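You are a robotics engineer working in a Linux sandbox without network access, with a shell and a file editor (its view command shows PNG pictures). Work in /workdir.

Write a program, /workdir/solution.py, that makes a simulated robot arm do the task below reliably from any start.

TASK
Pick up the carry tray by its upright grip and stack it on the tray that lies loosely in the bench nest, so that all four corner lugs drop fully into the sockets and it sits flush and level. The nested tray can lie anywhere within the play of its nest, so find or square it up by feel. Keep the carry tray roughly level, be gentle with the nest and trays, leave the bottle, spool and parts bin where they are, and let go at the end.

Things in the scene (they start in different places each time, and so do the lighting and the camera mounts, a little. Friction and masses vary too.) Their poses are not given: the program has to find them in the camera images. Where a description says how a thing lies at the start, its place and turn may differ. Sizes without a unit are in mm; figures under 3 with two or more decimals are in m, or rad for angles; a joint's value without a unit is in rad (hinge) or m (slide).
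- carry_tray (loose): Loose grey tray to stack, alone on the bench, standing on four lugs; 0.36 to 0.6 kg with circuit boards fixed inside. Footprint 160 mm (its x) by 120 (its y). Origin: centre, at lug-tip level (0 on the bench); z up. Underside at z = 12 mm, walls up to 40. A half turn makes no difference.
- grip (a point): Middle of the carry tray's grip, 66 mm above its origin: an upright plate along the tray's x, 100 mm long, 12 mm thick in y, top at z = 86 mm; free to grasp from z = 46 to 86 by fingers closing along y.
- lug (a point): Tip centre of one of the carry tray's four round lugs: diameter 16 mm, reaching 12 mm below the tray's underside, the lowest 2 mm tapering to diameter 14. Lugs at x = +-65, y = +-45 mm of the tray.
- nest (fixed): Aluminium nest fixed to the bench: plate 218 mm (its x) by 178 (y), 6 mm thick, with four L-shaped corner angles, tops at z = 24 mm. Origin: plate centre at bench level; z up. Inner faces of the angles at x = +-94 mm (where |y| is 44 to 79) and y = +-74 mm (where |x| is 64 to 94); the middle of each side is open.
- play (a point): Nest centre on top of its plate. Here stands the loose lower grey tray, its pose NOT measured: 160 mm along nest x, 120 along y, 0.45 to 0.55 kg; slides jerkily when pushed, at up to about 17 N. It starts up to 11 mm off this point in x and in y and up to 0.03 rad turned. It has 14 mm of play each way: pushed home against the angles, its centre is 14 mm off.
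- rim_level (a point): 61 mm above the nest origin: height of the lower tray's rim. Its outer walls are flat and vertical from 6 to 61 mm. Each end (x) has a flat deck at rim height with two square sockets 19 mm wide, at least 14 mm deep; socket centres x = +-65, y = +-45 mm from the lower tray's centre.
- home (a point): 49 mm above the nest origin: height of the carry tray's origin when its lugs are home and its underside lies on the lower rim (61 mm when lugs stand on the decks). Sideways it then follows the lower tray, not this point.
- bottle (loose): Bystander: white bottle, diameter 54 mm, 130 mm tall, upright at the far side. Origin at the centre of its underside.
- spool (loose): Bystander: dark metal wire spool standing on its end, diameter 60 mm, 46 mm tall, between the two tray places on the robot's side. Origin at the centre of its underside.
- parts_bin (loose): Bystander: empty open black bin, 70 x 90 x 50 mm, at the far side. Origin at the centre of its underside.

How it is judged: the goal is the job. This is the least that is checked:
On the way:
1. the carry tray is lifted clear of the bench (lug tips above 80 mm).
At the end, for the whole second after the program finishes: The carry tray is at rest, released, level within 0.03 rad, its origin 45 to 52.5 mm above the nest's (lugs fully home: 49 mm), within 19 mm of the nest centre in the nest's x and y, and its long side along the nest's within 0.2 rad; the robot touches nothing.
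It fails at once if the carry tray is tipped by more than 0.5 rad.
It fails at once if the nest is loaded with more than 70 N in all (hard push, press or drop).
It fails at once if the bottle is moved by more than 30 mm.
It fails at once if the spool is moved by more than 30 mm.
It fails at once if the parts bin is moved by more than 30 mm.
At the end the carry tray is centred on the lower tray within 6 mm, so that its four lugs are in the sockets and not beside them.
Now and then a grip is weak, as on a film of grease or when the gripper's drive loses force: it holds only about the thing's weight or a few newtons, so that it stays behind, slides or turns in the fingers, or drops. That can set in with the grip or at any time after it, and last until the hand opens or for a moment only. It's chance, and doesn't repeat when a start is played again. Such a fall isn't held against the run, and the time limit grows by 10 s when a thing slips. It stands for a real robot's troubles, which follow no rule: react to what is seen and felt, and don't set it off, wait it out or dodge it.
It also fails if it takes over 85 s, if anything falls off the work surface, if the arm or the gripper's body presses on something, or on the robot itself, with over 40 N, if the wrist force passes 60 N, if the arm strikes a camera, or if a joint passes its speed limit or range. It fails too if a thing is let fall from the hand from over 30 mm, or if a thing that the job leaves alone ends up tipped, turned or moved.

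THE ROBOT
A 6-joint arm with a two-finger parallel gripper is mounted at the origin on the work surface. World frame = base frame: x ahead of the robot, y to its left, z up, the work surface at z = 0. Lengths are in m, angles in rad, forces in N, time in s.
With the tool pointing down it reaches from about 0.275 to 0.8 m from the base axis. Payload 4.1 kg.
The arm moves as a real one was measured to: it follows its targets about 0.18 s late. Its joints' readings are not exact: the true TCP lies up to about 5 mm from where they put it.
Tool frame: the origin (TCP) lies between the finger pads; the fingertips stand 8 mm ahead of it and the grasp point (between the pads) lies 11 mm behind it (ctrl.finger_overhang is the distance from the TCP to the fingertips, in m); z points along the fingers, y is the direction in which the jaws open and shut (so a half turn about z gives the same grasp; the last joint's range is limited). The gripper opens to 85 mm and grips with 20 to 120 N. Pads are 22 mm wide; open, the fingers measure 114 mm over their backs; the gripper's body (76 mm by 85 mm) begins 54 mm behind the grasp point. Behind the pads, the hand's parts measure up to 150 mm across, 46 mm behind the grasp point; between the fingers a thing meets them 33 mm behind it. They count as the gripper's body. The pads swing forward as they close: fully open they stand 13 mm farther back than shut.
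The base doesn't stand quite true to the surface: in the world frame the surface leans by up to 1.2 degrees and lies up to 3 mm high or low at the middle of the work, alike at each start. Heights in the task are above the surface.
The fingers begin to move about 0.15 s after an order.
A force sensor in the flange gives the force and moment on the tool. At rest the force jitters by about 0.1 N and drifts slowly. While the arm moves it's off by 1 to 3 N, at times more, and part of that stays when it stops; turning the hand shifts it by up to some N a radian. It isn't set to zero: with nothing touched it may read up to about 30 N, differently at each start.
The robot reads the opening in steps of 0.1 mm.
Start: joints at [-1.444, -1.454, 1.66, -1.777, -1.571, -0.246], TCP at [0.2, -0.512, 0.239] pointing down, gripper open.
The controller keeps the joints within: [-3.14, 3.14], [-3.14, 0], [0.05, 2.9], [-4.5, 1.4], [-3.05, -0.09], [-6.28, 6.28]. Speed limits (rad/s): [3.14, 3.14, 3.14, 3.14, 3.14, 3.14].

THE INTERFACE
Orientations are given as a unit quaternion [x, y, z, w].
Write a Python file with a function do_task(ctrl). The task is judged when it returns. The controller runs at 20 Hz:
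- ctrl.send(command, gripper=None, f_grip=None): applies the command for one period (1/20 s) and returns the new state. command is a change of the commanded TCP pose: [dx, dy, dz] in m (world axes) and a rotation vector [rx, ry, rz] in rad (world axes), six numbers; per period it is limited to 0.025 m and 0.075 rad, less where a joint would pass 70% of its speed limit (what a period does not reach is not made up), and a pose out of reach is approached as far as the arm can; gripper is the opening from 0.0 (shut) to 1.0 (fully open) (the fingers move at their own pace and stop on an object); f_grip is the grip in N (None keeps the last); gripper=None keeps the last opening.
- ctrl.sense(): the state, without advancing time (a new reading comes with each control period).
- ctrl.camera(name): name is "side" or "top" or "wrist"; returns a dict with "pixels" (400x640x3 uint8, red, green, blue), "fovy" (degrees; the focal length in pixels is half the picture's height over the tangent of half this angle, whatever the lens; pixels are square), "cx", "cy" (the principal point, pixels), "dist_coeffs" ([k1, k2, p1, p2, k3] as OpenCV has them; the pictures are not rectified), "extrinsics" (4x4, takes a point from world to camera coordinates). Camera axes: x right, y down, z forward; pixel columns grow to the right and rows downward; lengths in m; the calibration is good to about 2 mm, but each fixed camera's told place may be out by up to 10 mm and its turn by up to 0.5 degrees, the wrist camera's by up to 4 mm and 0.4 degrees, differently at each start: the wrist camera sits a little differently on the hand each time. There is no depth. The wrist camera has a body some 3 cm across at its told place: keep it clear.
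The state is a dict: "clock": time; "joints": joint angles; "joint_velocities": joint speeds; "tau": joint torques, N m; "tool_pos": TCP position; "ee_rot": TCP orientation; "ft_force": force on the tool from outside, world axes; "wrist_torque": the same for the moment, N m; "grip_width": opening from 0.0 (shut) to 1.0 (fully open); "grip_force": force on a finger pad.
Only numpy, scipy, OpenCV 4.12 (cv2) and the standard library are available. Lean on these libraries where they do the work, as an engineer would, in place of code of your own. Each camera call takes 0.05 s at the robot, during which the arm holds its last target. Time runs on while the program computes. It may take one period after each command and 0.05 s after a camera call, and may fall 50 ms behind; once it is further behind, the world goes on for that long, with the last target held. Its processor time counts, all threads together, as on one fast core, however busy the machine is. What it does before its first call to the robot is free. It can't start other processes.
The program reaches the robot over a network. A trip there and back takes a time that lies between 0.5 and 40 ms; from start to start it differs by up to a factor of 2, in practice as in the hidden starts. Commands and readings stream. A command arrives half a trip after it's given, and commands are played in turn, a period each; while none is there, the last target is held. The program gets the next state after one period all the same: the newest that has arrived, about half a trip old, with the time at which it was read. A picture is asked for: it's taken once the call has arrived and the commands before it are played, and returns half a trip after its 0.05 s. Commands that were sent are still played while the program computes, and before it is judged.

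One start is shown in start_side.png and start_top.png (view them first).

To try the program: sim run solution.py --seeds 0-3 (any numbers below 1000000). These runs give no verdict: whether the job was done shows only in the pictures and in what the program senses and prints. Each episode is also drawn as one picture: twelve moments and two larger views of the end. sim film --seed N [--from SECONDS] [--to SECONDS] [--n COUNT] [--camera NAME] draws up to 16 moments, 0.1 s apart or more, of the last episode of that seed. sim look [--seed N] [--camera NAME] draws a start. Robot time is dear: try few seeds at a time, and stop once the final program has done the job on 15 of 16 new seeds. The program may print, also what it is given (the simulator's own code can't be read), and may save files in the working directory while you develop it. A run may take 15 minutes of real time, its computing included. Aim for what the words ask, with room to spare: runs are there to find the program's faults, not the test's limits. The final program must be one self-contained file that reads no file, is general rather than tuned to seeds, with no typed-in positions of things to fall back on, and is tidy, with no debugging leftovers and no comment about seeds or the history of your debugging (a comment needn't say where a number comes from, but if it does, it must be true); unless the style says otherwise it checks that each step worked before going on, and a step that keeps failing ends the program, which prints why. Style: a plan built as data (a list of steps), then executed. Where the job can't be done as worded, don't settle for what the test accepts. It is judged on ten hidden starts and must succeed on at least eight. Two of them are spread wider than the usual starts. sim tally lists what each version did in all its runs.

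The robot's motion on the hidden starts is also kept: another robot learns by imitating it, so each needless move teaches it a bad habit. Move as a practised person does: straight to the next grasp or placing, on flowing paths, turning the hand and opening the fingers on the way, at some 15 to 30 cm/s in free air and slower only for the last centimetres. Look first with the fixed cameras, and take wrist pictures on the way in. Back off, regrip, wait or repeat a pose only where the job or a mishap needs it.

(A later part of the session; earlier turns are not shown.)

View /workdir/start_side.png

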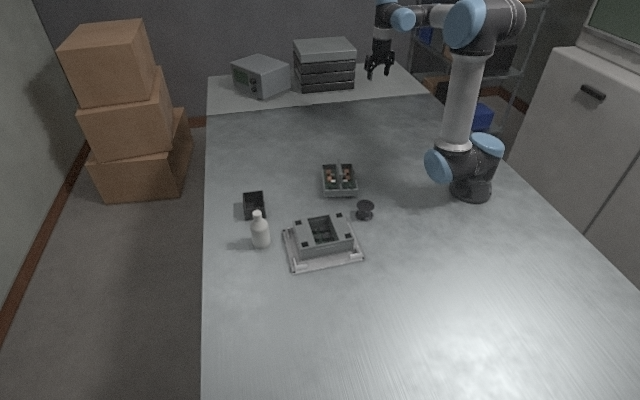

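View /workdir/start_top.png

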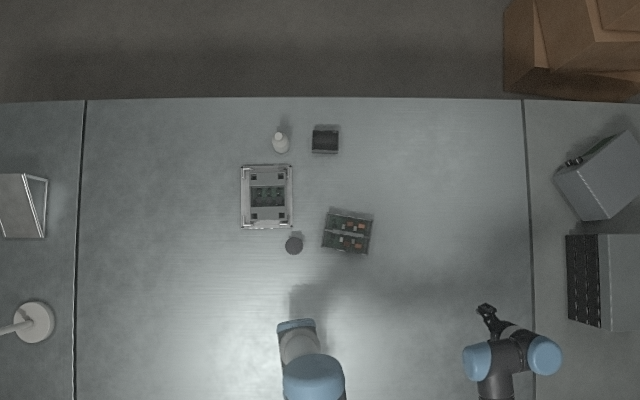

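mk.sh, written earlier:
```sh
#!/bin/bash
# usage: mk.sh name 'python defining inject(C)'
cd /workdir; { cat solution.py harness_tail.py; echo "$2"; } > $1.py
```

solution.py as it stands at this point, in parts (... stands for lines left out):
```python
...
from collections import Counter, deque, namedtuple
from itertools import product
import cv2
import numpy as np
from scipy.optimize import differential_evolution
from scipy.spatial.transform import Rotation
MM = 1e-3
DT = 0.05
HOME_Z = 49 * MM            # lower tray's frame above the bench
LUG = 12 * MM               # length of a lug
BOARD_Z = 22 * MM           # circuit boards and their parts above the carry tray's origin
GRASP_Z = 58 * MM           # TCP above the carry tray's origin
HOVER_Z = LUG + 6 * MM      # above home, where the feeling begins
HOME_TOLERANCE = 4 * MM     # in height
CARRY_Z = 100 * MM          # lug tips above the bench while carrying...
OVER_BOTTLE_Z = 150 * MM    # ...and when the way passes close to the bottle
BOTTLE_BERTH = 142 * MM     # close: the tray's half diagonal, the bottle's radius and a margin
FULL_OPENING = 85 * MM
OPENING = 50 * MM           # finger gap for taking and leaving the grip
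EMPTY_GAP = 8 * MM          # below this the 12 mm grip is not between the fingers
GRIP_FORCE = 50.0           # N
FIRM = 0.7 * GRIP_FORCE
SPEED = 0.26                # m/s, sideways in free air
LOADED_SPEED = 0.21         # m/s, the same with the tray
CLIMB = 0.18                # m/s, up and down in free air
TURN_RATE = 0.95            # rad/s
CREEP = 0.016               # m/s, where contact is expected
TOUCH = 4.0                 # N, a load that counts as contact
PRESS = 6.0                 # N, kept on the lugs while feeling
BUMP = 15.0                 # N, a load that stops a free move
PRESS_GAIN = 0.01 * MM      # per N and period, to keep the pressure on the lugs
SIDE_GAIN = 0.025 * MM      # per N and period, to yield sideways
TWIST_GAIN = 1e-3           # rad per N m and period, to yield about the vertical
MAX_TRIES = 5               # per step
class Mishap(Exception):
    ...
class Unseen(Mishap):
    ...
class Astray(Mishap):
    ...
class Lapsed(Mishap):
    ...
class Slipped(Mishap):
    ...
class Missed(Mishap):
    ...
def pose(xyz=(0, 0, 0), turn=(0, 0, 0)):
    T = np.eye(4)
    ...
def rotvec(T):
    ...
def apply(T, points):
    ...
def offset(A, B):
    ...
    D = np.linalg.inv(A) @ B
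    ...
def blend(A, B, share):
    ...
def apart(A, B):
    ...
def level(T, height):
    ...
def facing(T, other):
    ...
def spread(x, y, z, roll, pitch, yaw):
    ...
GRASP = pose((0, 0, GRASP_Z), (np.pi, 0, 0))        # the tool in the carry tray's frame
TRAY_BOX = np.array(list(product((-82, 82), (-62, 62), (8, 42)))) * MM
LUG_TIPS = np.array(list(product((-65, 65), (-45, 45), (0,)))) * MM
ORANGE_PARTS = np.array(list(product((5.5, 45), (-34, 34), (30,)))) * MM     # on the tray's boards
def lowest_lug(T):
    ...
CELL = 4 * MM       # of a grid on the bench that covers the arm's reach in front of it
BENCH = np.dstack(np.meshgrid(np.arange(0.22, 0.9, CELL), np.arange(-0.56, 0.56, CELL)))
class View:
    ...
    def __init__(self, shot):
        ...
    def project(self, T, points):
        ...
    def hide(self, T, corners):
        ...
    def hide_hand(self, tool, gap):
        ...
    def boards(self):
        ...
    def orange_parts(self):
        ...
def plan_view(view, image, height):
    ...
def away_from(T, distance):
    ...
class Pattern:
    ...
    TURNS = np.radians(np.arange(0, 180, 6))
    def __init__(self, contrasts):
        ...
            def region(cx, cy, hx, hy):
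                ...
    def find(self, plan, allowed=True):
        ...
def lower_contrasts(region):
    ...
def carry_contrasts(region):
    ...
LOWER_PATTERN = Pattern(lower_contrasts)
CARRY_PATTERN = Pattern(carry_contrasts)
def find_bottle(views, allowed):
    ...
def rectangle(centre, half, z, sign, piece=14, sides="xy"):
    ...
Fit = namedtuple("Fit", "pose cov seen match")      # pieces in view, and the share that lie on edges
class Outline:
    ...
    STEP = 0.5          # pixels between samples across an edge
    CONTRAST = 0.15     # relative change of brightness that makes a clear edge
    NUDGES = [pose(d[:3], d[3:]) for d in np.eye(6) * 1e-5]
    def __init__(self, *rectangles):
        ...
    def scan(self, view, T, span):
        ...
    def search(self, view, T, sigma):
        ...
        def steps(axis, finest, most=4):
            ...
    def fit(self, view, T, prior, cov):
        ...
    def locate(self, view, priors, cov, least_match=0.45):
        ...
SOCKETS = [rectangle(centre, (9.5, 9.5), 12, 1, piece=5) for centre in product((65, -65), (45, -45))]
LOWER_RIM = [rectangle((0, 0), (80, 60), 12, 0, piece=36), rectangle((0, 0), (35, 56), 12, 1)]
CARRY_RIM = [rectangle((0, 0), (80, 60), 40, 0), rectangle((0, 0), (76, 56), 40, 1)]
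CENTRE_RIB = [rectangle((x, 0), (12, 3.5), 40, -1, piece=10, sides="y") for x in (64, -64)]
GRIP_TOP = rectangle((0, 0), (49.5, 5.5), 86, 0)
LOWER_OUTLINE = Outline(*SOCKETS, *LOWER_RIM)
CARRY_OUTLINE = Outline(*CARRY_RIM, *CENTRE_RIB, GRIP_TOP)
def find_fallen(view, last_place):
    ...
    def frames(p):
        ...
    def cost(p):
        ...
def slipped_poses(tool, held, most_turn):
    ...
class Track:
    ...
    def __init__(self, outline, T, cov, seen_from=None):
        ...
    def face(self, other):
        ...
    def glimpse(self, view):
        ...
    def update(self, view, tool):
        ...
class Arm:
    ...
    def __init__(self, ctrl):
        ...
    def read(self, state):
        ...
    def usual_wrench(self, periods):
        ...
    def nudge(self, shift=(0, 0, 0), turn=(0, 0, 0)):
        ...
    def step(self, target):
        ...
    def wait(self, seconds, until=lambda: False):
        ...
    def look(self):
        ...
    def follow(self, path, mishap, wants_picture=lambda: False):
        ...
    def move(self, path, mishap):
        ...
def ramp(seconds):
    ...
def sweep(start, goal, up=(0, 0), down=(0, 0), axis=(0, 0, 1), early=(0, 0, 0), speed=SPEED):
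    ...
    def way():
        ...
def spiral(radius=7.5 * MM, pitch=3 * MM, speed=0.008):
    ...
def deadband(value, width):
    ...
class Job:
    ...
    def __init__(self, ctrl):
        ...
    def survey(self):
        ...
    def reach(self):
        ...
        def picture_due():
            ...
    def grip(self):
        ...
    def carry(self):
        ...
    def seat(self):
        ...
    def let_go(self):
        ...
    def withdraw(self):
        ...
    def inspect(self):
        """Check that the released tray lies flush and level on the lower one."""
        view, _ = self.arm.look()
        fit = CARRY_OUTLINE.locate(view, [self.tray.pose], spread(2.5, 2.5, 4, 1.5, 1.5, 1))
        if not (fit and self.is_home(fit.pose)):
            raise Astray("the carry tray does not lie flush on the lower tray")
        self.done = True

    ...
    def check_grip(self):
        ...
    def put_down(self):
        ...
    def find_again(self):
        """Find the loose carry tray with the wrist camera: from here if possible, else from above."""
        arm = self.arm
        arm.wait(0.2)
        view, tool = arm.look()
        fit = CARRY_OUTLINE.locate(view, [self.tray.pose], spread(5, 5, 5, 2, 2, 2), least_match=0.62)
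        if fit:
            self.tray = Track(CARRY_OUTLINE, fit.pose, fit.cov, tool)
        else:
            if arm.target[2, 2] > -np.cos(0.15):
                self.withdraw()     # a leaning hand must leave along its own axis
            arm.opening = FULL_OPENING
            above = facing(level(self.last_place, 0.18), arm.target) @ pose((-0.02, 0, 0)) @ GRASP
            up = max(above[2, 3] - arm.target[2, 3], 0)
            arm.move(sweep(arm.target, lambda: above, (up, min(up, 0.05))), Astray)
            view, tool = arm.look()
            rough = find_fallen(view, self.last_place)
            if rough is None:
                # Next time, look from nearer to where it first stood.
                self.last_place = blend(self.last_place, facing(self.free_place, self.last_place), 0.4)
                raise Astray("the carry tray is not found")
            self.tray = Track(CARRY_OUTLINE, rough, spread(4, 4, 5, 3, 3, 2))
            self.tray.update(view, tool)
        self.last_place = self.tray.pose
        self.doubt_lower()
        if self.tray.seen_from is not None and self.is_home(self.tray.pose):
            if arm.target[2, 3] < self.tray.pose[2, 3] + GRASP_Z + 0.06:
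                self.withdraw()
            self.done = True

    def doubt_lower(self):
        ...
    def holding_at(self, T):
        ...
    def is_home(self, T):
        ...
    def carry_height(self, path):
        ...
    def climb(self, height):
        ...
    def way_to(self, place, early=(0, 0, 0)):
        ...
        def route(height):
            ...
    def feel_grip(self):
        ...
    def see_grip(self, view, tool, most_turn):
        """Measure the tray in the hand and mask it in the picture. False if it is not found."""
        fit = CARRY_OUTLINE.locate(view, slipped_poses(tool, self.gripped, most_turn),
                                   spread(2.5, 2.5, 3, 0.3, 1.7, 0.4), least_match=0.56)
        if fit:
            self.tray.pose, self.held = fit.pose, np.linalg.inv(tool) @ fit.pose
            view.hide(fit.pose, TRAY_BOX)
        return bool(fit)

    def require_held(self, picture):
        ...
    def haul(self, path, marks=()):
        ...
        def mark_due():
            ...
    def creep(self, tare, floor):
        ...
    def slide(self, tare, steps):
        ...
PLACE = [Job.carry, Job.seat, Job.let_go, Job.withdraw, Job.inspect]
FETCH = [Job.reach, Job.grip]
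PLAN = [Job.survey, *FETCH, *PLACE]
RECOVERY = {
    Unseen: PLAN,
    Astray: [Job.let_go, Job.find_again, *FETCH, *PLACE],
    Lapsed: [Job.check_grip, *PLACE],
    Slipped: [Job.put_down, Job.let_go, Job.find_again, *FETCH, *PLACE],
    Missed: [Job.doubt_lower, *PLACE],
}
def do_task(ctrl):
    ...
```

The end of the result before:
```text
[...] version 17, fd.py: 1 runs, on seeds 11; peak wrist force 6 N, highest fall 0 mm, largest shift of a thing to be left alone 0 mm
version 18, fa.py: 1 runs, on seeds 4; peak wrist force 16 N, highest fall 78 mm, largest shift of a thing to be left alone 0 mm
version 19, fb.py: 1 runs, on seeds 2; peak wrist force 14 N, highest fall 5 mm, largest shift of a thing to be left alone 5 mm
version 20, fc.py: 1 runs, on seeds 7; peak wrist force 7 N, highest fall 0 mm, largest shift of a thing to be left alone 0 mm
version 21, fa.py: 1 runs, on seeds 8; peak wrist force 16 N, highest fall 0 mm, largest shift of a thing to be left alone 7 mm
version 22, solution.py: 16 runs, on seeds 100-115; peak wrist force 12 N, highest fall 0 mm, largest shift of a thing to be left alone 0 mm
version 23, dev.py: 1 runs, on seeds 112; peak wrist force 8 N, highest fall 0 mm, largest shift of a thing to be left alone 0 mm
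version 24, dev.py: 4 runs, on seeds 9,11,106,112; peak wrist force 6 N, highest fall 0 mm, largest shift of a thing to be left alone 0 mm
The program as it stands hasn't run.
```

```bash
cd /workdir && sed -n 340,590p solution.py
```

```bash
cd /workdir && sim tally --help 2>&1 | head; cat t18.py; cat t6.py
```

```text
            match = seen * (peaks[rows, k] > 0.02) * np.tanh(b / self.CONTRAST) / (1 + (3 * miss / span) ** 2)
            weight = match / 0.5 ** 2
            H = info + J.T @ (J * weight[:, None])
            d = np.linalg.solve(H, J.T @ (weight * miss) - info @ offset(prior, T))
            T = T @ pose(d[:3], d[3:])
        return Fit(T, np.linalg.inv(H), seen.sum(), match.sum() / max(seen.sum(), 1))

    def locate(self, view, priors, cov, least_match=0.45):
        """Measure the tray near the likeliest of the poses `priors`. None if it is at none."""
        sigma = np.sqrt(np.diag(cov))
        rough = max(sigma[:2]) > 3 * MM
        best = None
        for prior in priors:
            T = self.search(view, prior, sigma)
            if rough:
                T = self.search(view, T, np.minimum(sigma, [2 * MM, 2 * MM, 3 * MM, 1, 0.02, 0.012]))
            fit = self.fit(view, T, prior, cov)
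            if fit.seen >= (40 if rough else 24) and fit.match > (best.match if best else least_match):
                best = fit
                if best.match > 0.67:
                    break
        return best


SOCKETS = [rectangle(centre, (9.5, 9.5), 12, 1, piece=5) for centre in product((65, -65), (45, -45))]
LOWER_RIM = [rectangle((0, 0), (80, 60), 12, 0, piece=36), rectangle((0, 0), (35, 56), 12, 1)]
CARRY_RIM = [rectangle((0, 0), (80, 60), 40, 0), rectangle((0, 0), (76, 56), 40, 1)]
CENTRE_RIB = [rectangle((x, 0), (12, 3.5), 40, -1, piece=10, sides="y") for x in (64, -64)]
GRIP_TOP = rectangle((0, 0), (49.5, 5.5), 86, 0)
LOWER_OUTLINE = Outline(*SOCKETS, *LOWER_RIM)
CARRY_OUTLINE = Outline(*CARRY_RIM, *CENTRE_RIB, GRIP_TOP)


def find_fallen(view, last_place):
    """The rough pose of a loose carry tray that may lean any way, or None.

    Searches all six freedoms for the pose that lays its edges and orange parts on the picture.
    """
    blobs = view.orange_parts()
    if not len(blobs):
        return None
    eye = view.camera[:3, 3]
    ray = np.linalg.solve(view.matrix[:, :3], np.r_[np.median(blobs, 0), 1])
    anchor = eye + ray * (HOME_Z - eye[2]) / ray[2]
    heading = Rotation.from_matrix(level(last_place, 0)[:3, :3])
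    log = cv2.GaussianBlur(np.log(view.grey), None, 1)
    gradient = np.dstack([cv2.Sobel(log, -1, *d) * view.free / 8 for d in ((1, 0), (0, 1))])
    sign, n = CARRY_OUTLINE.sign, len(CARRY_OUTLINE.sign)
    points = np.r_[CARRY_OUTLINE.points[:, 2], CARRY_OUTLINE.points[:, 6], ORANGE_PARTS, ORANGE_PARTS * (-1, 1, 1)]

    def frames(p):
        """Poses from columns of: x and y from the anchor, height of the lowest lug, yaw, roll, pitch."""
        T = np.tile(np.eye(4), (p.shape[1], 1, 1))
        T[:, :3, :3] = (heading * Rotation.from_euler("ZXY", p[3:].T)).as_matrix()
        T[:, :3, 3] = np.c_[anchor[:2] + p[:2].T, p[2] - (T[:, 2, :3] @ LUG_TIPS.T).min(1)]
        return T

    def cost(p):
        q = np.c_[points, np.ones(len(points))] @ (view.matrix @ frames(p)).transpose(0, 2, 1)
        a, b, parts = np.split(np.float32(q[..., :2] / q[..., 2:]), [n, 2 * n], 1)
        outward = (b - a)[..., ::-1] * (-1, 1) / np.linalg.norm(b - a, axis=2, keepdims=True)
        slope = np.sum(sum(cv2.remap(gradient, uv, None, cv2.INTER_LINEAR) for uv in (a, b)) * outward, 2)
        edges = np.tanh(np.where(sign == 0, abs(slope), np.maximum(slope * sign, 0)) / Outline.CONTRAST)
        misses = np.linalg.norm(parts[:, :, None] - blobs, axis=3).reshape(len(q), 2, 4, -1).min(2)
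        return np.clip(misses - 4, 0, 80).mean(2).min(1) / 40 - edges.mean(1)

    flat = [(-0.08, 0.08), (-0.08, 0.08), (-0.015, 0.01), (-1.6, 1.6), (-0.03, 0.03), (-0.03, 0.03)]
    leaning = [(-0.08, 0.08), (-0.08, 0.08), (-0.015, 0.07), (-1.6, 1.6), (-1, 1), (-0.8, 0.8)]
    rng = np.random.default_rng(0)
    best = min((differential_evolution(cost, bounds, strategy="rand1bin", popsize=25, maxiter=250, tol=0.005,
                                       mutation=(0.3, 0.8), recombination=0.95, rng=rng, polish=False,
                                       vectorized=True, updating="deferred")
                for bounds in (flat, leaning, leaning)), key=lambda result: result.fun)
    return frames(best.x[:, None])[0] if best.fun < -0.45 else None


def slipped_poses(tool, held, most_turn):
    """Ways in which the tray may have slid and turned between the pads."""
    pitches = sorted(np.arange(-most_turn, most_turn + 0.05, 0.1), key=abs)
    for pitch, slide in product(pitches, np.array([0, 12, 24, 36, -12]) * MM):
        yield tool @ pose(turn=(0, pitch, 0)) @ pose((0, 0, slide)) @ held


class Track:
    """A tray's pose in the world, refined picture by picture."""

    def __init__(self, outline, T, cov, seen_from=None):
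        self.outline, self.pose, self.cov, self.seen_from = outline, T, cov, seen_from

    def face(self, other):
        T = facing(self.pose, other)
        turn = np.kron(np.eye(2), self.pose[:3, :3].T @ T[:3, :3])
        self.pose, self.cov = T, turn @ self.cov @ turn

    def glimpse(self, view):
        """Use a picture that may be blurred by motion: it is good for place and heading only."""
        fit = self.outline.locate(view, [self.pose], self.cov)
        if fit:
            x, y, *_, yaw = offset(self.pose, fit.pose)
            self.pose = self.pose @ pose((x, y, 0), (0, 0, yaw))

    def update(self, view, tool):
        cov = self.cov
        if self.seen_from is not None:
            # Calibration errors make an earlier picture less true the farther the hand has moved.
            d = offset(self.seen_from, tool)
            drift = 0.3 + 10 * np.linalg.norm(d[:3]) + 3 * np.linalg.norm(d[3:])
            cov = cov + spread(drift, drift, drift, 0.1, 0.1, 0.2)
        fit = self.outline.locate(view, [self.pose], cov)
        if fit:
            self.pose, self.cov, self.seen_from = fit.pose, fit.cov, tool


# ---------------------------------------------------------------- motion

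class Arm:
    """The controller, with its latest readings and the pose it has been told to reach."""

    def __init__(self, ctrl):
        self.ctrl = ctrl
        self.recent = deque(maxlen=12)      # wrenches
        self.read(ctrl.sense())
        self.target = self.tool.copy()
        self.opening = FULL_OPENING
        self.mount = np.asarray(ctrl.camera("wrist")["extrinsics"]) @ self.tool

    def read(self, state):
        self.tool = pose(state["tool_pos"], Rotation.from_quat(state["ee_rot"]).as_rotvec())
        self.wrench = np.r_[state["ft_force"], state["wrist_torque"]]
        self.recent.append(self.wrench)
        self.gap = state["grip_width"] * FULL_OPENING
        self.grip_force = state["grip_force"]

    def usual_wrench(self, periods):
        """The sensor is not zeroed and drifts, so loads are judged against its recent median."""
        return np.median(list(self.recent)[-periods:], 0)

    def nudge(self, shift=(0, 0, 0), turn=(0, 0, 0)):
        """Move the target in world axes and let one period pass."""
        moved = pose(self.target[:3, 3] + shift, turn)
        moved[:3, :3] = moved[:3, :3] @ self.target[:3, :3]
        self.target = moved
        self.read(self.ctrl.send(np.r_[shift, turn], gripper=self.opening / FULL_OPENING, f_grip=GRIP_FORCE))

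    def step(self, target):
        """One period towards a pose, within the controller's limits."""
        shift = target[:3, 3] - self.target[:3, 3]
        turn = rotvec(target @ np.linalg.inv(self.target))
        share = 1 / max(1, np.linalg.norm(shift) / 0.024, np.linalg.norm(turn) / 0.072)
        self.nudge(shift * share, turn * share)

    def wait(self, seconds, until=lambda: False):
        for _ in range(round(seconds / DT)):
            if until():
                break
            self.nudge()
        return until()

    def look(self):
        """A wrist picture with the hand masked out, and the tool pose it was taken from."""
        view = View(self.ctrl.camera("wrist"))
        tool = view.camera @ self.mount
        view.hide_hand(tool, self.gap)
        return view, tool

    def follow(self, path, mishap, wants_picture=lambda: False):
        """Run along a path, yielding after each period a picture or None. A bump raises `mishap`."""
        for target in path:
            if wants_picture():
                # The target stands still during a picture: running ahead evens out the speed.
                self.step(blend(target, next(path, target), 0.5))
                yield self.look()
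            else:
                self.step(target)
                yield None
            if np.linalg.norm((self.wrench - self.usual_wrench(12))[:3]) > BUMP:
                # The arm lags: take back what it has not yet followed, and a little more.
                lead = self.target[:3, 3] - self.tool[:3, 3]
                stop = pose(-lead * 0.2) @ self.tool
                for _ in range(8):
                    self.step(stop)
                raise mishap("bumped into something")

    def move(self, path, mishap):
        for _ in self.follow(path, mishap):
            pass


def ramp(seconds):
    """Progress from 0 to 1, period by period: steady for `seconds`, with a soft start and stop."""
    rate = np.convolve(np.ones(1 + int(seconds / DT)), np.hanning(11)[1:-1])
    return np.cumsum(rate) / rate.sum()


def sweep(start, goal, up=(0, 0), down=(0, 0), axis=(0, 0, 1), early=(0, 0, 0), speed=SPEED):
    """Tool poses of one flowing move: up, across while turning, and down along `axis`.

    `up` and `down` each give a length and the part of it that must be travelled straight; the
    rest overlaps with the move across. `early` is a part of the way across that is finished
    together with the turn. `goal` is a function, as pictures refine it on the way.
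    """
    aim = goal()
    lift, sink, early = np.array([0, 0, up[0]]), np.asarray(axis) * down[0], np.asarray(early)
    turn_share = 0.7        # of the time across, so that the last pictures have the final heading

    def way():
        return aim[:3, 3] + sink - lift - early - start[:3, 3]

    seconds = max(np.linalg.norm(way() + early / turn_share) / speed,
                  np.linalg.norm(offset(start, aim)[3:]) / TURN_RATE / turn_share)
    rise, across, fall, turn = map(ramp, (up[0] / CLIMB, seconds, down[0] / CLIMB, seconds * turn_share))
    leave = np.searchsorted(rise * up[0], up[1])
    arrive = max(leave, leave + len(across) - 2 - np.searchsorted(fall * down[0], down[0] - down[1]))
    channels = ((rise, 0), (across, leave), (fall, arrive), (turn, leave))
    periods = max(len(profile) + delay for profile, delay in channels)
    for i in range(periods):
        aim = blend(aim, goal(), max(0.25, 1 / (periods - i)))
        risen, crossed, fallen, turned = (np.interp(i - delay, np.arange(len(profile)), profile, left=0)
                                          for profile, delay in channels)
        T = blend(start, aim, turned)
        T[:3, 3] = start[:3, 3] + risen * lift + crossed * way() + turned * early - fallen * sink
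        yield T


def spiral(radius=7.5 * MM, pitch=3 * MM, speed=0.008):
    """Sideways steps, one per period, along a spiral that starts where the hand is."""
    r = np.sqrt(np.arange(0, np.pi * radius ** 2 / pitch, speed * DT) * pitch / np.pi)
    angle = 2 * np.pi * r / pitch
    return iter(np.diff(np.c_[r * np.cos(angle), r * np.sin(angle)], axis=0))


def deadband(value, width):
    return value - np.clip(value, -width, width)


# ---------------------------------------------------------------- the job

class Job:
    """The steps of the job, and what is known so far."""

    def __init__(self, ctrl):
        self.arm = Arm(ctrl)
        self.tray = self.lower = None       # Tracks of the two trays
        self.bottle = None                  # its place on the bench, if it was seen
        self.free_place = None              # where the carry tray first stood
        self.last_place = None              # where it was last seen or firmly held
        self.gripped = self.held = None     # the tray in the tool frame: as gripped, and as last seen
        self.done = False

    # Steps of the plan
```

```text
usage: sim tally [-h] [program]

positional arguments:
  program

options:
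  -h, --help  show this help message and exit
import pickle,glob
from solution import *
np.set_printoptions(precision=2,suppress=True,linewidth=200)
rng=np.random.default_rng(0);O=CARRY_OUTLINE;tr=[];fa=[];ok=[]
for f in sorted(glob.glob('data/r*.pkl')):
    d=pickle.load(open(f,'rb'));seen=set()
    for i,low,prior,cov,res in d['fits']:
        p,n,r,s=d['pics'][i]
        if low or p not in('carry','seat') or i in seen or res[-1]<.62 or apart(res[0],np.linalg.inv(r['extrinsics'])@d['mount'])>.01:continue
        seen.add(i)
        v=View(r);tool=v.camera@d['mount'];v.hide_hand(tool,.011);T=res[0];cov=spread(2.5,2.5,3,.3,1.7,.4);sg=np.sqrt(np.diag(cov))
        m=O.locate(v,[T],cov).match;tr.append(m)
        for k in range(8):
            P=T@pose((0,0,.058))@pose((0,0,rng.uniform(0,.03)),(0,rng.uniform(-.3,.3)*(k%2),0))@pose((0,0,-.058))
            g=O.fit(v,O.search(v,P,sg),P,cov)
            if np.abs(offset(T,g.pose)[:3]).max()>.003: fa.append((g.match,m-g.match))
fa=np.array(fa);print('true',np.percentile(tr,[0,5,10,50]),'false',np.percentile(fa[:,0],[50,90,97,99,100]),'gap',np.percentile(fa[:,1],[0,1,10]))
# offline: robustness of locate to prior errors, on all logged pictures
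import pickle,glob,time
from solution import *
np.set_printoptions(precision=2,suppress=True,linewidth=200)
rng=np.random.default_rng(0);U=np.array([1e3,1e3,1e3,57.3,57.3,57.3])
from collections import defaultdict
R=defaultdict(list)
for f in sorted(glob.glob("data/r*.pkl")):
    d=pickle.load(open(f,'rb'));first=set()
    for i,low,prior,cov,res in d['fits']:
        T=res[0];p,n,r,s=d['pics'][i]
        if p not in('reach','carry') or res[-1]<.5 or (len(res)==4 and res[2]<24): continue
        v=View(r);tool=v.camera@d['mount'];v.hide_hand(tool,s['grip_width']*.085)
        if low: v.hide(lastT,TRAY_BOX)
        else: lastT=T
        O=LOWER_OUTLINE if low else CARRY_OUTLINE
        kind='lower%d'%(apart(tool,T)>.09) if low else 'held' if p=='carry' else 'tray'
        if kind=='held' and (kind,i%3)!=('held',0): continue
        cov=spread(2.5,2.5,3.5,.3,1.5,.4) if kind=='held' else spread(11,11,4,.7,.7,2)
        lim=np.array([4,4,6,.5,2.5,.6] if kind=='held' else [22,22,8,1.2,1.2,3.5])/U
        for k in range(4):
            e=rng.uniform(-1,1,6)*lim;t=time.process_time()
            fit=O.locate(v,[T@pose(e[:3],e[3:])],cov);t=time.process_time()-t
            err=offset(T,fit.pose)*U if fit else np.full(6,np.nan)
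            # far-off prior: must be rejected
            e2=e.copy();e2[rng.integers(2)]=rng.choice([-1,1])*(rng.uniform(.012,.03) if kind=='held' else rng.uniform(.04,.07))
            if kind=='held' and k%2: e2=e.copy();e2[2]=-rng.uniform(.013,.03);e2[4]=rng.uniform(-.3,.3)
            P=T@pose(e2[:3],e2[3:]);g=O.locate(v,[P],cov)
            wrong=g.match if g and np.abs(offset(T,g.pose)[:3]).max()>.002 else 0
            R[kind].append(np.r_[err,fit.match if fit else 0,t,wrong])
for k,a in R.items():
    a=np.array(a);ok=~np.isnan(a[:,0])
    print(k,len(a),'miss',(~ok).sum(),'bad',(np.abs(a[ok,:2]).max(1)>1.2).sum(),'rms',np.sqrt((a[ok,:6]**2).mean(0)),'match',np.percentile(a[ok,6],[0,10,50]),'ms',(a[:,7].mean()*1e3).round(),'false',(a[:,8]>0).sum(),np.sort(a[:,8])[-4:])
```

```bash
cd /workdir && python3 - <<'E'
s=open('solution.py').read()
s=s.replace("if best.match > 0.67:","if best.match > 0.72:")
s=s.replace("spread(2.5, 2.5, 3, 0.3, 1.7, 0.4), least_match=0.56)","spread(2.5, 2.5, 3, 0.3, 1.7, 0.4), least_match=0.61)")
s=s.replace("spread(5, 5, 5, 2, 2, 2), least_match=0.62)","spread(5, 5, 5, 2, 2, 2), least_match=0.65)")
s=s.replace("spread(2.5, 2.5, 4, 1.5, 1.5, 1))","spread(2.5, 2.5, 4, 1.5, 1.5, 1), least_match=0.5)")
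open('solution.py','w').write(s)
E
awk 'length>120' solution.py; ./mk.sh dev "" && sim run dev.py --seeds 112,5 2>&1 | tail -50
```

```text
seed 112: ran (13.82 s, 0.26 s of it while the program computed)
  peaks (forces smoothed over 0.04 s; joint_speed as a share of its limit): {'wrist_N': 21.59, 'joint_speed': 0.18}
  printed:
    The carry tray is stacked.
    data/r5030.pkl reach@0.5 grip@3.5 carry@3.9 seat@7.6 let_go@10.7 withdraw@11.0
    seat: lateral before contact 0.3, max lateral 6.7, max z 26.6, first contact 11.8 mm above the end top z 158
    2.57 reach tray  [ 590.58 -186.03    4.04   -0.53   -0.47  -46.23] 100 0.61 d=79
    2.98 reach tray  [ 589.42 -185.97    2.28   -0.62   -0.16  -46.15] 97 0.72 d=4
    4.45 carry held  [ 0.04 -0.74  2.92 -0.2   0.17  0.2 ] 51 0.80 d=1
    6.52 carry held  [ 0.77 -0.73  2.57 -0.23 -0.84  0.15] 51 0.84 d=1
    6.52 carry lower [433.93 278.49  44.28  -0.68   0.09 -17.52] 50 0.59 d=139
    6.93 carry held  [ 0.67 -0.76  2.64 -0.22 -0.7   0.17] 51 0.83 d=1
    6.93 carry lower [434.36 276.41  45.    -0.83   0.2  -17.51] 37 0.64 d=71
    7.40 carry held  [ 0.2  -0.89  3.23 -0.29  0.01  0.23] 51 0.87 d=2
    7.40 carry lower [434.36 276.41  45.    -0.83   0.2  -17.51] 0 0.00 d=8
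    8.72 seat held  [ 0.09 -0.97  3.2  -0.32  0.02  0.29] 51 0.85 d=1
    10.68 seat held  [-0.15 -1.11  3.27 -0.41  0.19  0.24] 51 0.84 d=2
    12.15 inspect tray  [432.97 275.02  47.32  -1.22  -0.57 -17.66] 82 0.70 d=2
seed 5: ran (12.92 s, 0.26 s of it while the program computed)
  peaks (forces smoothed over 0.04 s; joint_speed as a share of its limit): {'wrist_N': 6.44, 'joint_speed': 0.4}
  printed:
    The carry tray is stacked.
    data/r2131.pkl reach@0.5 grip@4.5 carry@4.9 seat@8.1 let_go@9.8 withdraw@10.1
    seat: lateral before contact 1.0, max lateral 2.5, max z 9.1, first contact 0.2 mm above the end top z 160
    3.56 reach tray  [588.17 156.71  -2.88  -0.65  -0.53 -87.41] 86 0.80 d=83
    3.97 reach tray  [587.26 156.38  -2.62  -0.8   -0.43 -87.56] 100 0.78 d=6
    5.43 carry held  [ 0.51  0.54  0.63  0.01  0.09 -0.09] 51 0.81 d=1
    7.20 carry held  [ 0.96  0.49  0.01 -0.43 -0.49 -0.15] 51 0.84 d=1
    7.20 carry lower [ 631.84 -250.23   53.45    0.13   -0.38   -9.23] 66 0.64 d=141
    7.57 carry held  [ 0.93  0.59  0.02 -0.11 -0.44 -0.11] 51 0.86 d=1
    7.57 carry lower [ 633.29 -250.11   54.12    0.09   -0.27   -9.41] 45 0.60 d=73
    7.93 carry held  [ 0.91  0.39  0.16 -0.57 -0.43 -0.16] 51 0.85 d=1
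    7.93 carry lower [ 633.68 -250.17   54.14    0.09   -0.28   -9.31] 3 0.78 d=12
    9.79 seat held  [ 0.83  0.37  0.61  0.31 -0.03  0.  ] 51 0.73 d=1
    11.26 inspect tray  [ 633.21 -250.69   52.99   -1.23   -0.35   -9.34] 82 0.76 d=2
seed 5 drawn, picture: /workdir/pics/film_62_5.png
seed 112 drawn, picture: /workdir/pics/film_62_112.png
2 run
```

```bash
cd /workdir && cat lg.py; python3 lg.py 5030 6.3 10.8
```

View /workdir/pics/film_62_112.png

```text
import pickle,sys,numpy as np
np.set_printoptions(precision=1,suppress=True,linewidth=200)
d=pickle.load(open(f'data/r{sys.argv[1]}.pkl','rb'));a,b=map(float,sys.argv[2:4]);k=int(sys.argv[4]) if len(sys.argv)>4 else 1
prev=None
for i,(p,c,g,s) in enumerate(d['log']):
    if prev is not None and a<=s['clock']<=b and i%k==0:
        dt=s['clock']-prev['clock'];v=(s['tool_pos']-prev['tool_pos'])/max(dt,1e-3)*1e3
        print(f"{s['clock']:.2f} {p:7s}",'cmd',c[:3]*1e3,'p',s['tool_pos']*1e3,f'v={np.linalg.norm(v):.0f}','F',s['ft_force'],'M',s['wrist_torque']*10,f"w={s['grip_width']*85:.1f} gf={s['grip_force']:.0f}")
    prev=s
6.30 carry   cmd [-3.3  9.1 -0.1] p [453.5 109.1 156.3] v=207 F [ 10.6  -1.6 -10.1] M [ 0.5 -3.1  1.7] w=11.4 gf=49
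6.35 carry   cmd [-2.4  8.8 -0.1] p [449.3 118.4 156.3] v=205 F [ 10.6  -1.5 -11.2] M [ 0.7 -3.1  1.6] w=11.4 gf=49
6.40 carry   cmd [-1.5  8.5 -0.1] p [445.5 127.7 156.2] v=201 F [ 10.3  -1.3 -11.7] M [ 0.8 -2.8  1.7] w=11.4 gf=49
6.45 carry   cmd [-0.5 12.2 -0.1] p [442.  136.8 156.1] v=194 F [  9.9  -1.5 -11.6] M [ 0.9 -2.5  1.8] w=11.4 gf=49
6.57 carry   cmd [-0.6 11.8 -0.9] p [436.7 157.6 156. ] v=184 F [  9.7   0.  -10.5] M [ 3.4 -2.6  1.7] w=11.4 gf=49
6.62 carry   cmd [-0.3  7.8 -0.7] p [435.4 164.5 155.8] v=140 F [  9.5  -2.6 -10.8] M [-0.2 -2.7  1.9] w=11.4 gf=49
6.67 carry   cmd [-0.2  7.8 -0.6] p [434.5 171.7 155.5] v=145 F [ 10.5  -1.4 -11.1] M [ 0.3 -3.1  1.8] w=11.4 gf=49
6.72 carry   cmd [-0.   7.8 -0.5] p [433.9 179.3 155.1] v=153 F [ 10.8  -1.6 -10.9] M [ 0.6 -3.1  1.8] w=11.4 gf=49
6.77 carry   cmd [ 0.1  7.8 -0.4] p [433.4 187.  154.6] v=155 F [ 10.7  -2.  -11.3] M [ 0.6 -3.1  1.8] w=11.4 gf=49
6.82 carry   cmd [ 0.1  7.8 -0.4] p [433.1 194.7 154.1] v=155 F [  9.9  -2.3 -10.8] M [ 0.7 -3.3  1.9] w=11.4 gf=49
6.87 carry   cmd [ 0.3 11.8 -0.5] p [432.9 202.5 153.6] v=156 F [ 10.4  -2.3 -10.6] M [ 0.7 -3.4  1.9] w=11.4 gf=49
6.98 carry   cmd [ 0.5 11.3 -0.4] p [432.9 221.2 152.6] v=161 F [ 10.5  -0.  -10.9] M [ 3.3 -3.6  1.8] w=11.4 gf=49
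7.03 carry   cmd [ 0.4  7.4 -0.8] p [432.9 227.7 152.2] v=128 F [ 10.8  -2.5 -11.1] M [-0.1 -3.3  1.8] w=11.4 gf=49
7.08 carry   cmd [ 0.4  6.9 -1.9] p [433.1 234.4 151.9] v=136 F [ 10.9  -2.3 -11. ] M [ 0.4 -3.5  1.8] w=11.4 gf=49
7.13 carry   cmd [ 0.3  5.9 -3.4] p [433.5 241.6 151.5] v=144 F [ 11.1  -2.  -10.5] M [ 0.8 -3.7  1.8] w=11.4 gf=49
7.18 carry   cmd [ 0.2  4.6 -4.9] p [433.8 248.7 150.5] v=144 F [ 10.2  -1.3 -11.3] M [ 1.2 -3.7  1.9] w=11.4 gf=49
7.23 carry   cmd [ 0.2  3.  -5.8] p [434.1 255.5 148.8] v=140 F [ 10.   -0.4 -10.2] M [ 1.5 -3.7  1.9] w=11.4 gf=49
7.28 carry   cmd [ 0.1  1.6 -5.7] p [434.4 261.6 146. ] v=133 F [ 10.5  -1.  -10. ] M [ 1.9 -3.6  1.8] w=11.4 gf=49
7.33 carry   cmd [ 0.   0.7 -6.4] p [434.7 266.7 142.2] v=127 F [10.3 -0.7 -9.8] M [ 2.2 -3.7  1.8] w=11.4 gf=49
7.45 carry   cmd [-0.1  0.  -3.6] p [434.8 274.  131.2] v=114 F [ 10.4  -1.3 -12.1] M [ 1.8 -3.7  1.8] w=11.4 gf=49
7.50 carry   cmd [-0.1 -0.  -0.9] p [434.7 275.6 127.5] v=80 F [ 10.7  -1.4 -10.9] M [ 1.4 -3.5  1.8] w=11.4 gf=49
7.55 carry   cmd [-0.1 -0.  -0.4] p [434.8 276.5 124.5] v=64 F [ 10.6  -1.7 -11.7] M [ 1.4 -3.9  1.7] w=11.4 gf=49
7.60 seat    cmd [ 0.   0.  -0.8] p [434.8 277.1 122. ] v=50 F [ 10.4  -1.8 -12. ] M [ 1.1 -3.6  1.8] w=11.4 gf=49
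7.65 seat    cmd [ 0.   0.  -0.8] p [434.7 277.4 120.2] v=37 F [ 10.5  -1.8 -11.4] M [ 1.1 -3.5  1.8] w=11.4 gf=49
7.70 seat    cmd [ 0.   0.  -0.8] p [434.7 277.6 118.9] v=27 F [ 10.4  -1.6 -10.8] M [ 1.  -3.3  1.9] w=11.4 gf=49
7.75 seat    cmd [ 0.   0.  -0.8] p [434.7 277.8 117.8] v=22 F [ 10.   -1.6 -10.7] M [ 1.  -3.2  1.8] w=11.4 gf=49
7.80 seat    cmd [ 0.   0.  -0.8] p [434.7 277.8 116.8] v=20 F [  9.9  -1.4 -10.4] M [ 0.9 -3.3  1.7] w=11.4 gf=49
7.85 seat    cmd [ 0.   0.  -0.8] p [434.7 277.9 115.9] v=18 F [ 10.2  -1.4 -10.6] M [ 0.9 -3.2  1.8] w=11.4 gf=49
7.90 seat    cmd [ 0.   0.  -0.8] p [434.7 277.9 115. ] v=17 F [ 10.2  -1.8 -10.4] M [ 0.8 -3.2  1.8] w=11.4 gf=49
7.95 seat    cmd [ 0.   0.  -0.8] p [434.8 277.9 114.3] v=14 F [ 6.3 -2.8  1.4] M [-2.7  7.2  1.7] w=11.4 gf=51
8.00 seat    cmd [-0.1  0.   2.1] p [435.1 278.1 114.1] v=8 F [ 4.5 -3.2 11.6] M [-5.5 13.7  1.4] w=11.4 gf=53
8.05 seat    cmd [-0.1 -0.   0.2] p [435.3 278.1 114. ] v=6 F [ 3.8 -3.7 16. ] M [-7.1 17.5  1.3] w=11.4 gf=53
8.10 seat    cmd [-0.1 -0.   0.2] p [435.3 278.2 114. ] v=2 F [ 5.3 -3.4 11.5] M [-5.5 12.6  1.5] w=11.4 gf=53
8.15 seat    cmd [-0.1 -0.   0.2] p [435.3 278.1 114.1] v=2 F [ 7.5 -2.8  6.8] M [-3.3  6.5  1.5] w=11.4 gf=52
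8.20 seat    cmd [-0.   0.   0.1] p [435.2 278.1 114.2] v=2 F [ 9.7 -2.   2.9] M [-1.3  0.8  1.6] w=11.4 gf=51
8.25 seat    cmd [0.  0.  0.1] p [435.1 278.1 114.3] v=2 F [11.4 -1.3 -0.5] M [ 0.3 -3.8  1.9] w=11.4 gf=51
8.30 seat    cmd [0. 0. 0.] p [435.1 278.1 114.3] v=2 F [12.3 -1.4 -2.3] M [ 1.2 -6.9  1.9] w=11.4 gf=51
8.35 seat    cmd [0. 0. 0.] p [435.  278.  114.4] v=2 F [12.2 -1.3 -3.6] M [ 1.6 -6.3  2.1] w=11.4 gf=50
8.40 seat    cmd [0. 0. 0.] p [434.9 278.  114.4] v=2 F [11.9 -0.9 -4.3] M [ 1.7 -6.   1.9] w=11.4 gf=50
8.45 seat    cmd [0. 0. 0.] p [434.8 278.  114.4] v=1 F [11.6 -1.1 -4.6] M [ 1.7 -5.7  1.9] w=11.4 gf=50
8.50 seat    cmd [0. 0. 0.] p [434.7 278.  114.4] v=1 F [11.6 -1.3 -5.1] M [ 1.8 -5.7  2. ] w=11.4 gf=50
8.55 seat    cmd [0. 0. 0.] p [434.7 278.  114.4] v=1 F [11.6 -1.2 -5.5] M [ 1.7 -5.6  2. ] w=11.4 gf=50
8.60 seat    cmd [ 0.  0. -0.] p [434.7 278.  114.4] v=1 F [11.6 -1.1 -5.6] M [ 1.8 -5.7  2. ] w=11.4 gf=50
8.65 seat    cmd [ 0.  0. -0.] p [434.7 278.  114.4] v=0 F [11.8 -1.2 -5.6] M [ 1.7 -5.8  2. ] w=11.4 gf=50
8.77 seat    cmd [ 0.2  0.6 -0. ] p [434.7 278.  114.4] v=0 F [11.8 -1.2 -5.7] M [ 1.8 -5.6  2. ] w=11.4 gf=50
8.82 seat    cmd [-0.4  0.3 -0. ] p [434.7 278.  114.4] v=1 F [11.4 -1.5 -5.6] M [ 0.6 -5.3  2. ] w=11.4 gf=50
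8.87 seat    cmd [-0.4 -0.  -0. ] p [434.7 278.1 114.4] v=2 F [11.6 -2.5 -5.2] M [-2.7 -4.8  2. ] w=11.4 gf=50
8.92 seat    cmd [-0.4 -0.2  0. ] p [434.6 278.2 114.4] v=3 F [11.4 -2.6 -4.7] M [-3.  -4.1  1.9] w=11.4 gf=50
8.97 seat    cmd [-0.3 -0.3  0. ] p [434.4 278.4 114.4] v=5 F [11.8 -2.6 -5. ] M [-2.  -4.8  2. ] w=11.4 gf=50
9.02 seat    cmd [-0.2 -0.4  0. ] p [434.2 278.5 114.5] v=5 F [11.7 -1.6 -5.3] M [-0.2 -5.4  1.9] w=11.4 gf=50
9.07 seat    cmd [-0.1 -0.4 -0. ] p [433.9 278.5 114.5] v=6 F [11.8 -1.2 -5.5] M [ 1.5 -5.6  2. ] w=11.4 gf=50
9.12 seat    cmd [ 0.1 -0.4 -0. ] p [433.7 278.3 114.4] v=6 F [12.1 -0.8 -5.7] M [ 2.5 -5.3  1.9] w=11.4 gf=50
9.17 seat    cmd [ 0.2 -0.4 -0. ] p [433.4 278.1 114.4] v=6 F [11.4 -0.5 -6.2] M [ 3.9 -5.1  1.9] w=11.4 gf=50
9.22 seat    cmd [ 0.2 -0.3 -0. ] p [433.3 277.8 114.4] v=6 F [11.   0.  -6.4] M [ 4.4 -4.4  1.8] w=11.4 gf=50
9.27 seat    cmd [ 0.3 -0.3 -0. ] p [433.2 277.5 114.4] v=7 F [10.7 -0.6 -8. ] M [ 3.3 -3.8  2. ] w=11.4 gf=50
9.32 seat    cmd [ 0.3 -0.2 -0. ] p [433.2 277.1 114.3] v=8 F [10.3 -0.7 -8.2] M [ 3.6 -3.7  2. ] w=11.4 gf=50
9.37 seat    cmd [ 0.4 -0.1 -0. ] p [433.3 276.7 114.2] v=7 F [ 9.9 -0.9 -8.4] M [ 3.4 -2.7  2. ] w=11.4 gf=50
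9.42 seat    cmd [ 0.4 -0.1 -0. ] p [433.4 276.4 114.1] v=9 F [ 10.4  -1.5 -10.9] M [ 0.7 -4.2  1.6] w=11.4 gf=49
9.47 seat    cmd [-1.3  0.7  0. ] p [433.6 276.1 114. ] v=7 F [ 10.3  -1.3 -10.7] M [ 0.9 -3.2  1.7] w=11.4 gf=49
9.52 seat    cmd [ 0.   0.  -0.8] p [433.9 275.9 113.9] v=5 F [ 10.5  -1.8 -10.8] M [ 0.6 -3.9  1.8] w=11.4 gf=49
9.57 seat    cmd [ 0.   0.  -0.8] p [433.8 276.  113.9] v=3 F [ 10.1  -1.7 -10.8] M [ 0.9 -3.5  1.8] w=11.4 gf=49
9.62 seat    cmd [ 0.   0.  -0.8] p [433.6 276.1 113.6] v=6 F [ 10.6  -1.6 -10.9] M [ 0.9 -3.3  1.8] w=11.4 gf=49
9.67 seat    cmd [ 0.   0.  -0.8] p [433.5 276.2 113.2] v=9 F [ 10.3  -1.7 -10.7] M [ 0.8 -3.5  1.8] w=11.4 gf=49
9.72 seat    cmd [ 0.   0.  -0.8] p [433.4 276.2 112.6] v=11 F [ 11.   -1.7 -10.7] M [ 0.5 -4.7  1.7] w=11.4 gf=49
9.77 seat    cmd [ 0.   0.  -0.8] p [433.4 276.2 112. ] v=13 F [ 11.   -1.9 -10.6] M [ 0.4 -5.4  1.6] w=11.4 gf=49
9.82 seat    cmd [ 0.   0.  -0.8] p [433.4 276.2 111.3] v=14 F [ 10.8  -2.2 -10.8] M [ 0.1 -5.8  1.5] w=11.4 gf=49
9.87 seat    cmd [ 0.   0.  -0.8] p [433.4 276.3 110.5] v=15 F [ 11.1  -2.3 -10.7] M [ 0.2 -6.2  1.5] w=11.4 gf=49
9.92 seat    cmd [ 0.   0.  -0.8] p [433.4 276.3 109.8] v=15 F [ 11.1  -2.  -10.8] M [ 0.2 -5.8  1.5] w=11.4 gf=49
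9.97 seat    cmd [ 0.   0.  -0.8] p [433.4 276.3 109. ] v=16 F [ 11.4  -1.8 -10.9] M [ 0.2 -6.1  1.4] w=11.4 gf=49
10.02 seat    cmd [ 0.   0.  -0.8] p [433.4 276.3 108.2] v=16 F [ 11.3  -1.8 -10.8] M [ 0.4 -6.1  1.3] w=11.4 gf=49
10.07 seat    cmd [ 0.   0.  -0.8] p [433.4 276.3 107.4] v=16 F [ 11.2  -1.8 -10.9] M [ 0.2 -6.   1.3] w=11.4 gf=49
10.12 seat    cmd [ 0.   0.  -0.8] p [433.4 276.3 106.6] v=16 F [ 11.1  -1.7 -10.5] M [ 0.2 -5.8  1.4] w=11.4 gf=49
10.17 seat    cmd [ 0.   0.  -0.8] p [433.4 276.3 105.8] v=16 F [ 11.4  -1.7 -10.6] M [ 0.2 -5.9  1.4] w=11.4 gf=49
10.22 seat    cmd [ 0.   0.  -0.8] p [433.4 276.3 105. ] v=16 F [ 11.3  -1.9 -10.9] M [ 0.3 -6.1  1.4] w=11.4 gf=49
10.27 seat    cmd [ 0.   0.  -0.4] p [433.4 276.3 104.2] v=16 F [ 11.1  -1.5 -10.3] M [ 0.2 -6.   1.4] w=11.4 gf=49
10.32 seat    cmd [ 0.   0.  -0.4] p [433.4 276.3 103.4] v=16 F [ 11.1  -1.8 -10.3] M [ 0.3 -5.9  1.4] w=11.4 gf=49
10.37 seat    cmd [ 0.   0.  -0.4] p [433.4 276.3 102.7] v=13 F [11.7 -1.7 -8.3] M [-0.4 -5.6  1.5] w=11.4 gf=50
10.42 seat    cmd [ 0.   0.  -0.4] p [433.5 276.3 102.5] v=6 F [ 6.6 -3.   4.8] M [-5.   9.3  1.3] w=11.4 gf=52
10.47 seat    cmd [-0.1 -0.   1.4] p [433.7 276.4 102.4] v=4 F [ 4.7 -3.4 11.8] M [-7.2 15.5  1.3] w=11.4 gf=53
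10.52 seat    cmd [-0.1 -0.   0.2] p [433.8 276.5 102.4] v=3 F [ 4.7 -3.5 12.9] M [-7.7 16.8  1.2] w=11.4 gf=53
10.57 seat    cmd [-0.1 -0.   0.2] p [433.8 276.5 102.5] v=1 F [ 7.6 -2.5  7.4] M [-4.9  9.2  1.4] w=11.4 gf=52
10.62 seat    cmd [-0.   0.   0.1] p [433.8 276.5 102.5] v=1 F [11.2 -1.1  1.9] M [-1.5  0.4  1.6] w=11.4 gf=51
10.73 let_go  cmd [0. 0. 0.] p [433.6 276.4 102.6] v=2 F [12.2 -0.8 -3.5] M [ 0.7 -3.9  1.7] w=11.4 gf=51
10.78 let_go  cmd [0. 0. 0.] p [433.5 276.4 102.6] v=2 F [12.  -1.  -3.9] M [ 0.6 -4.3  1.8] w=11.4 gf=50
```

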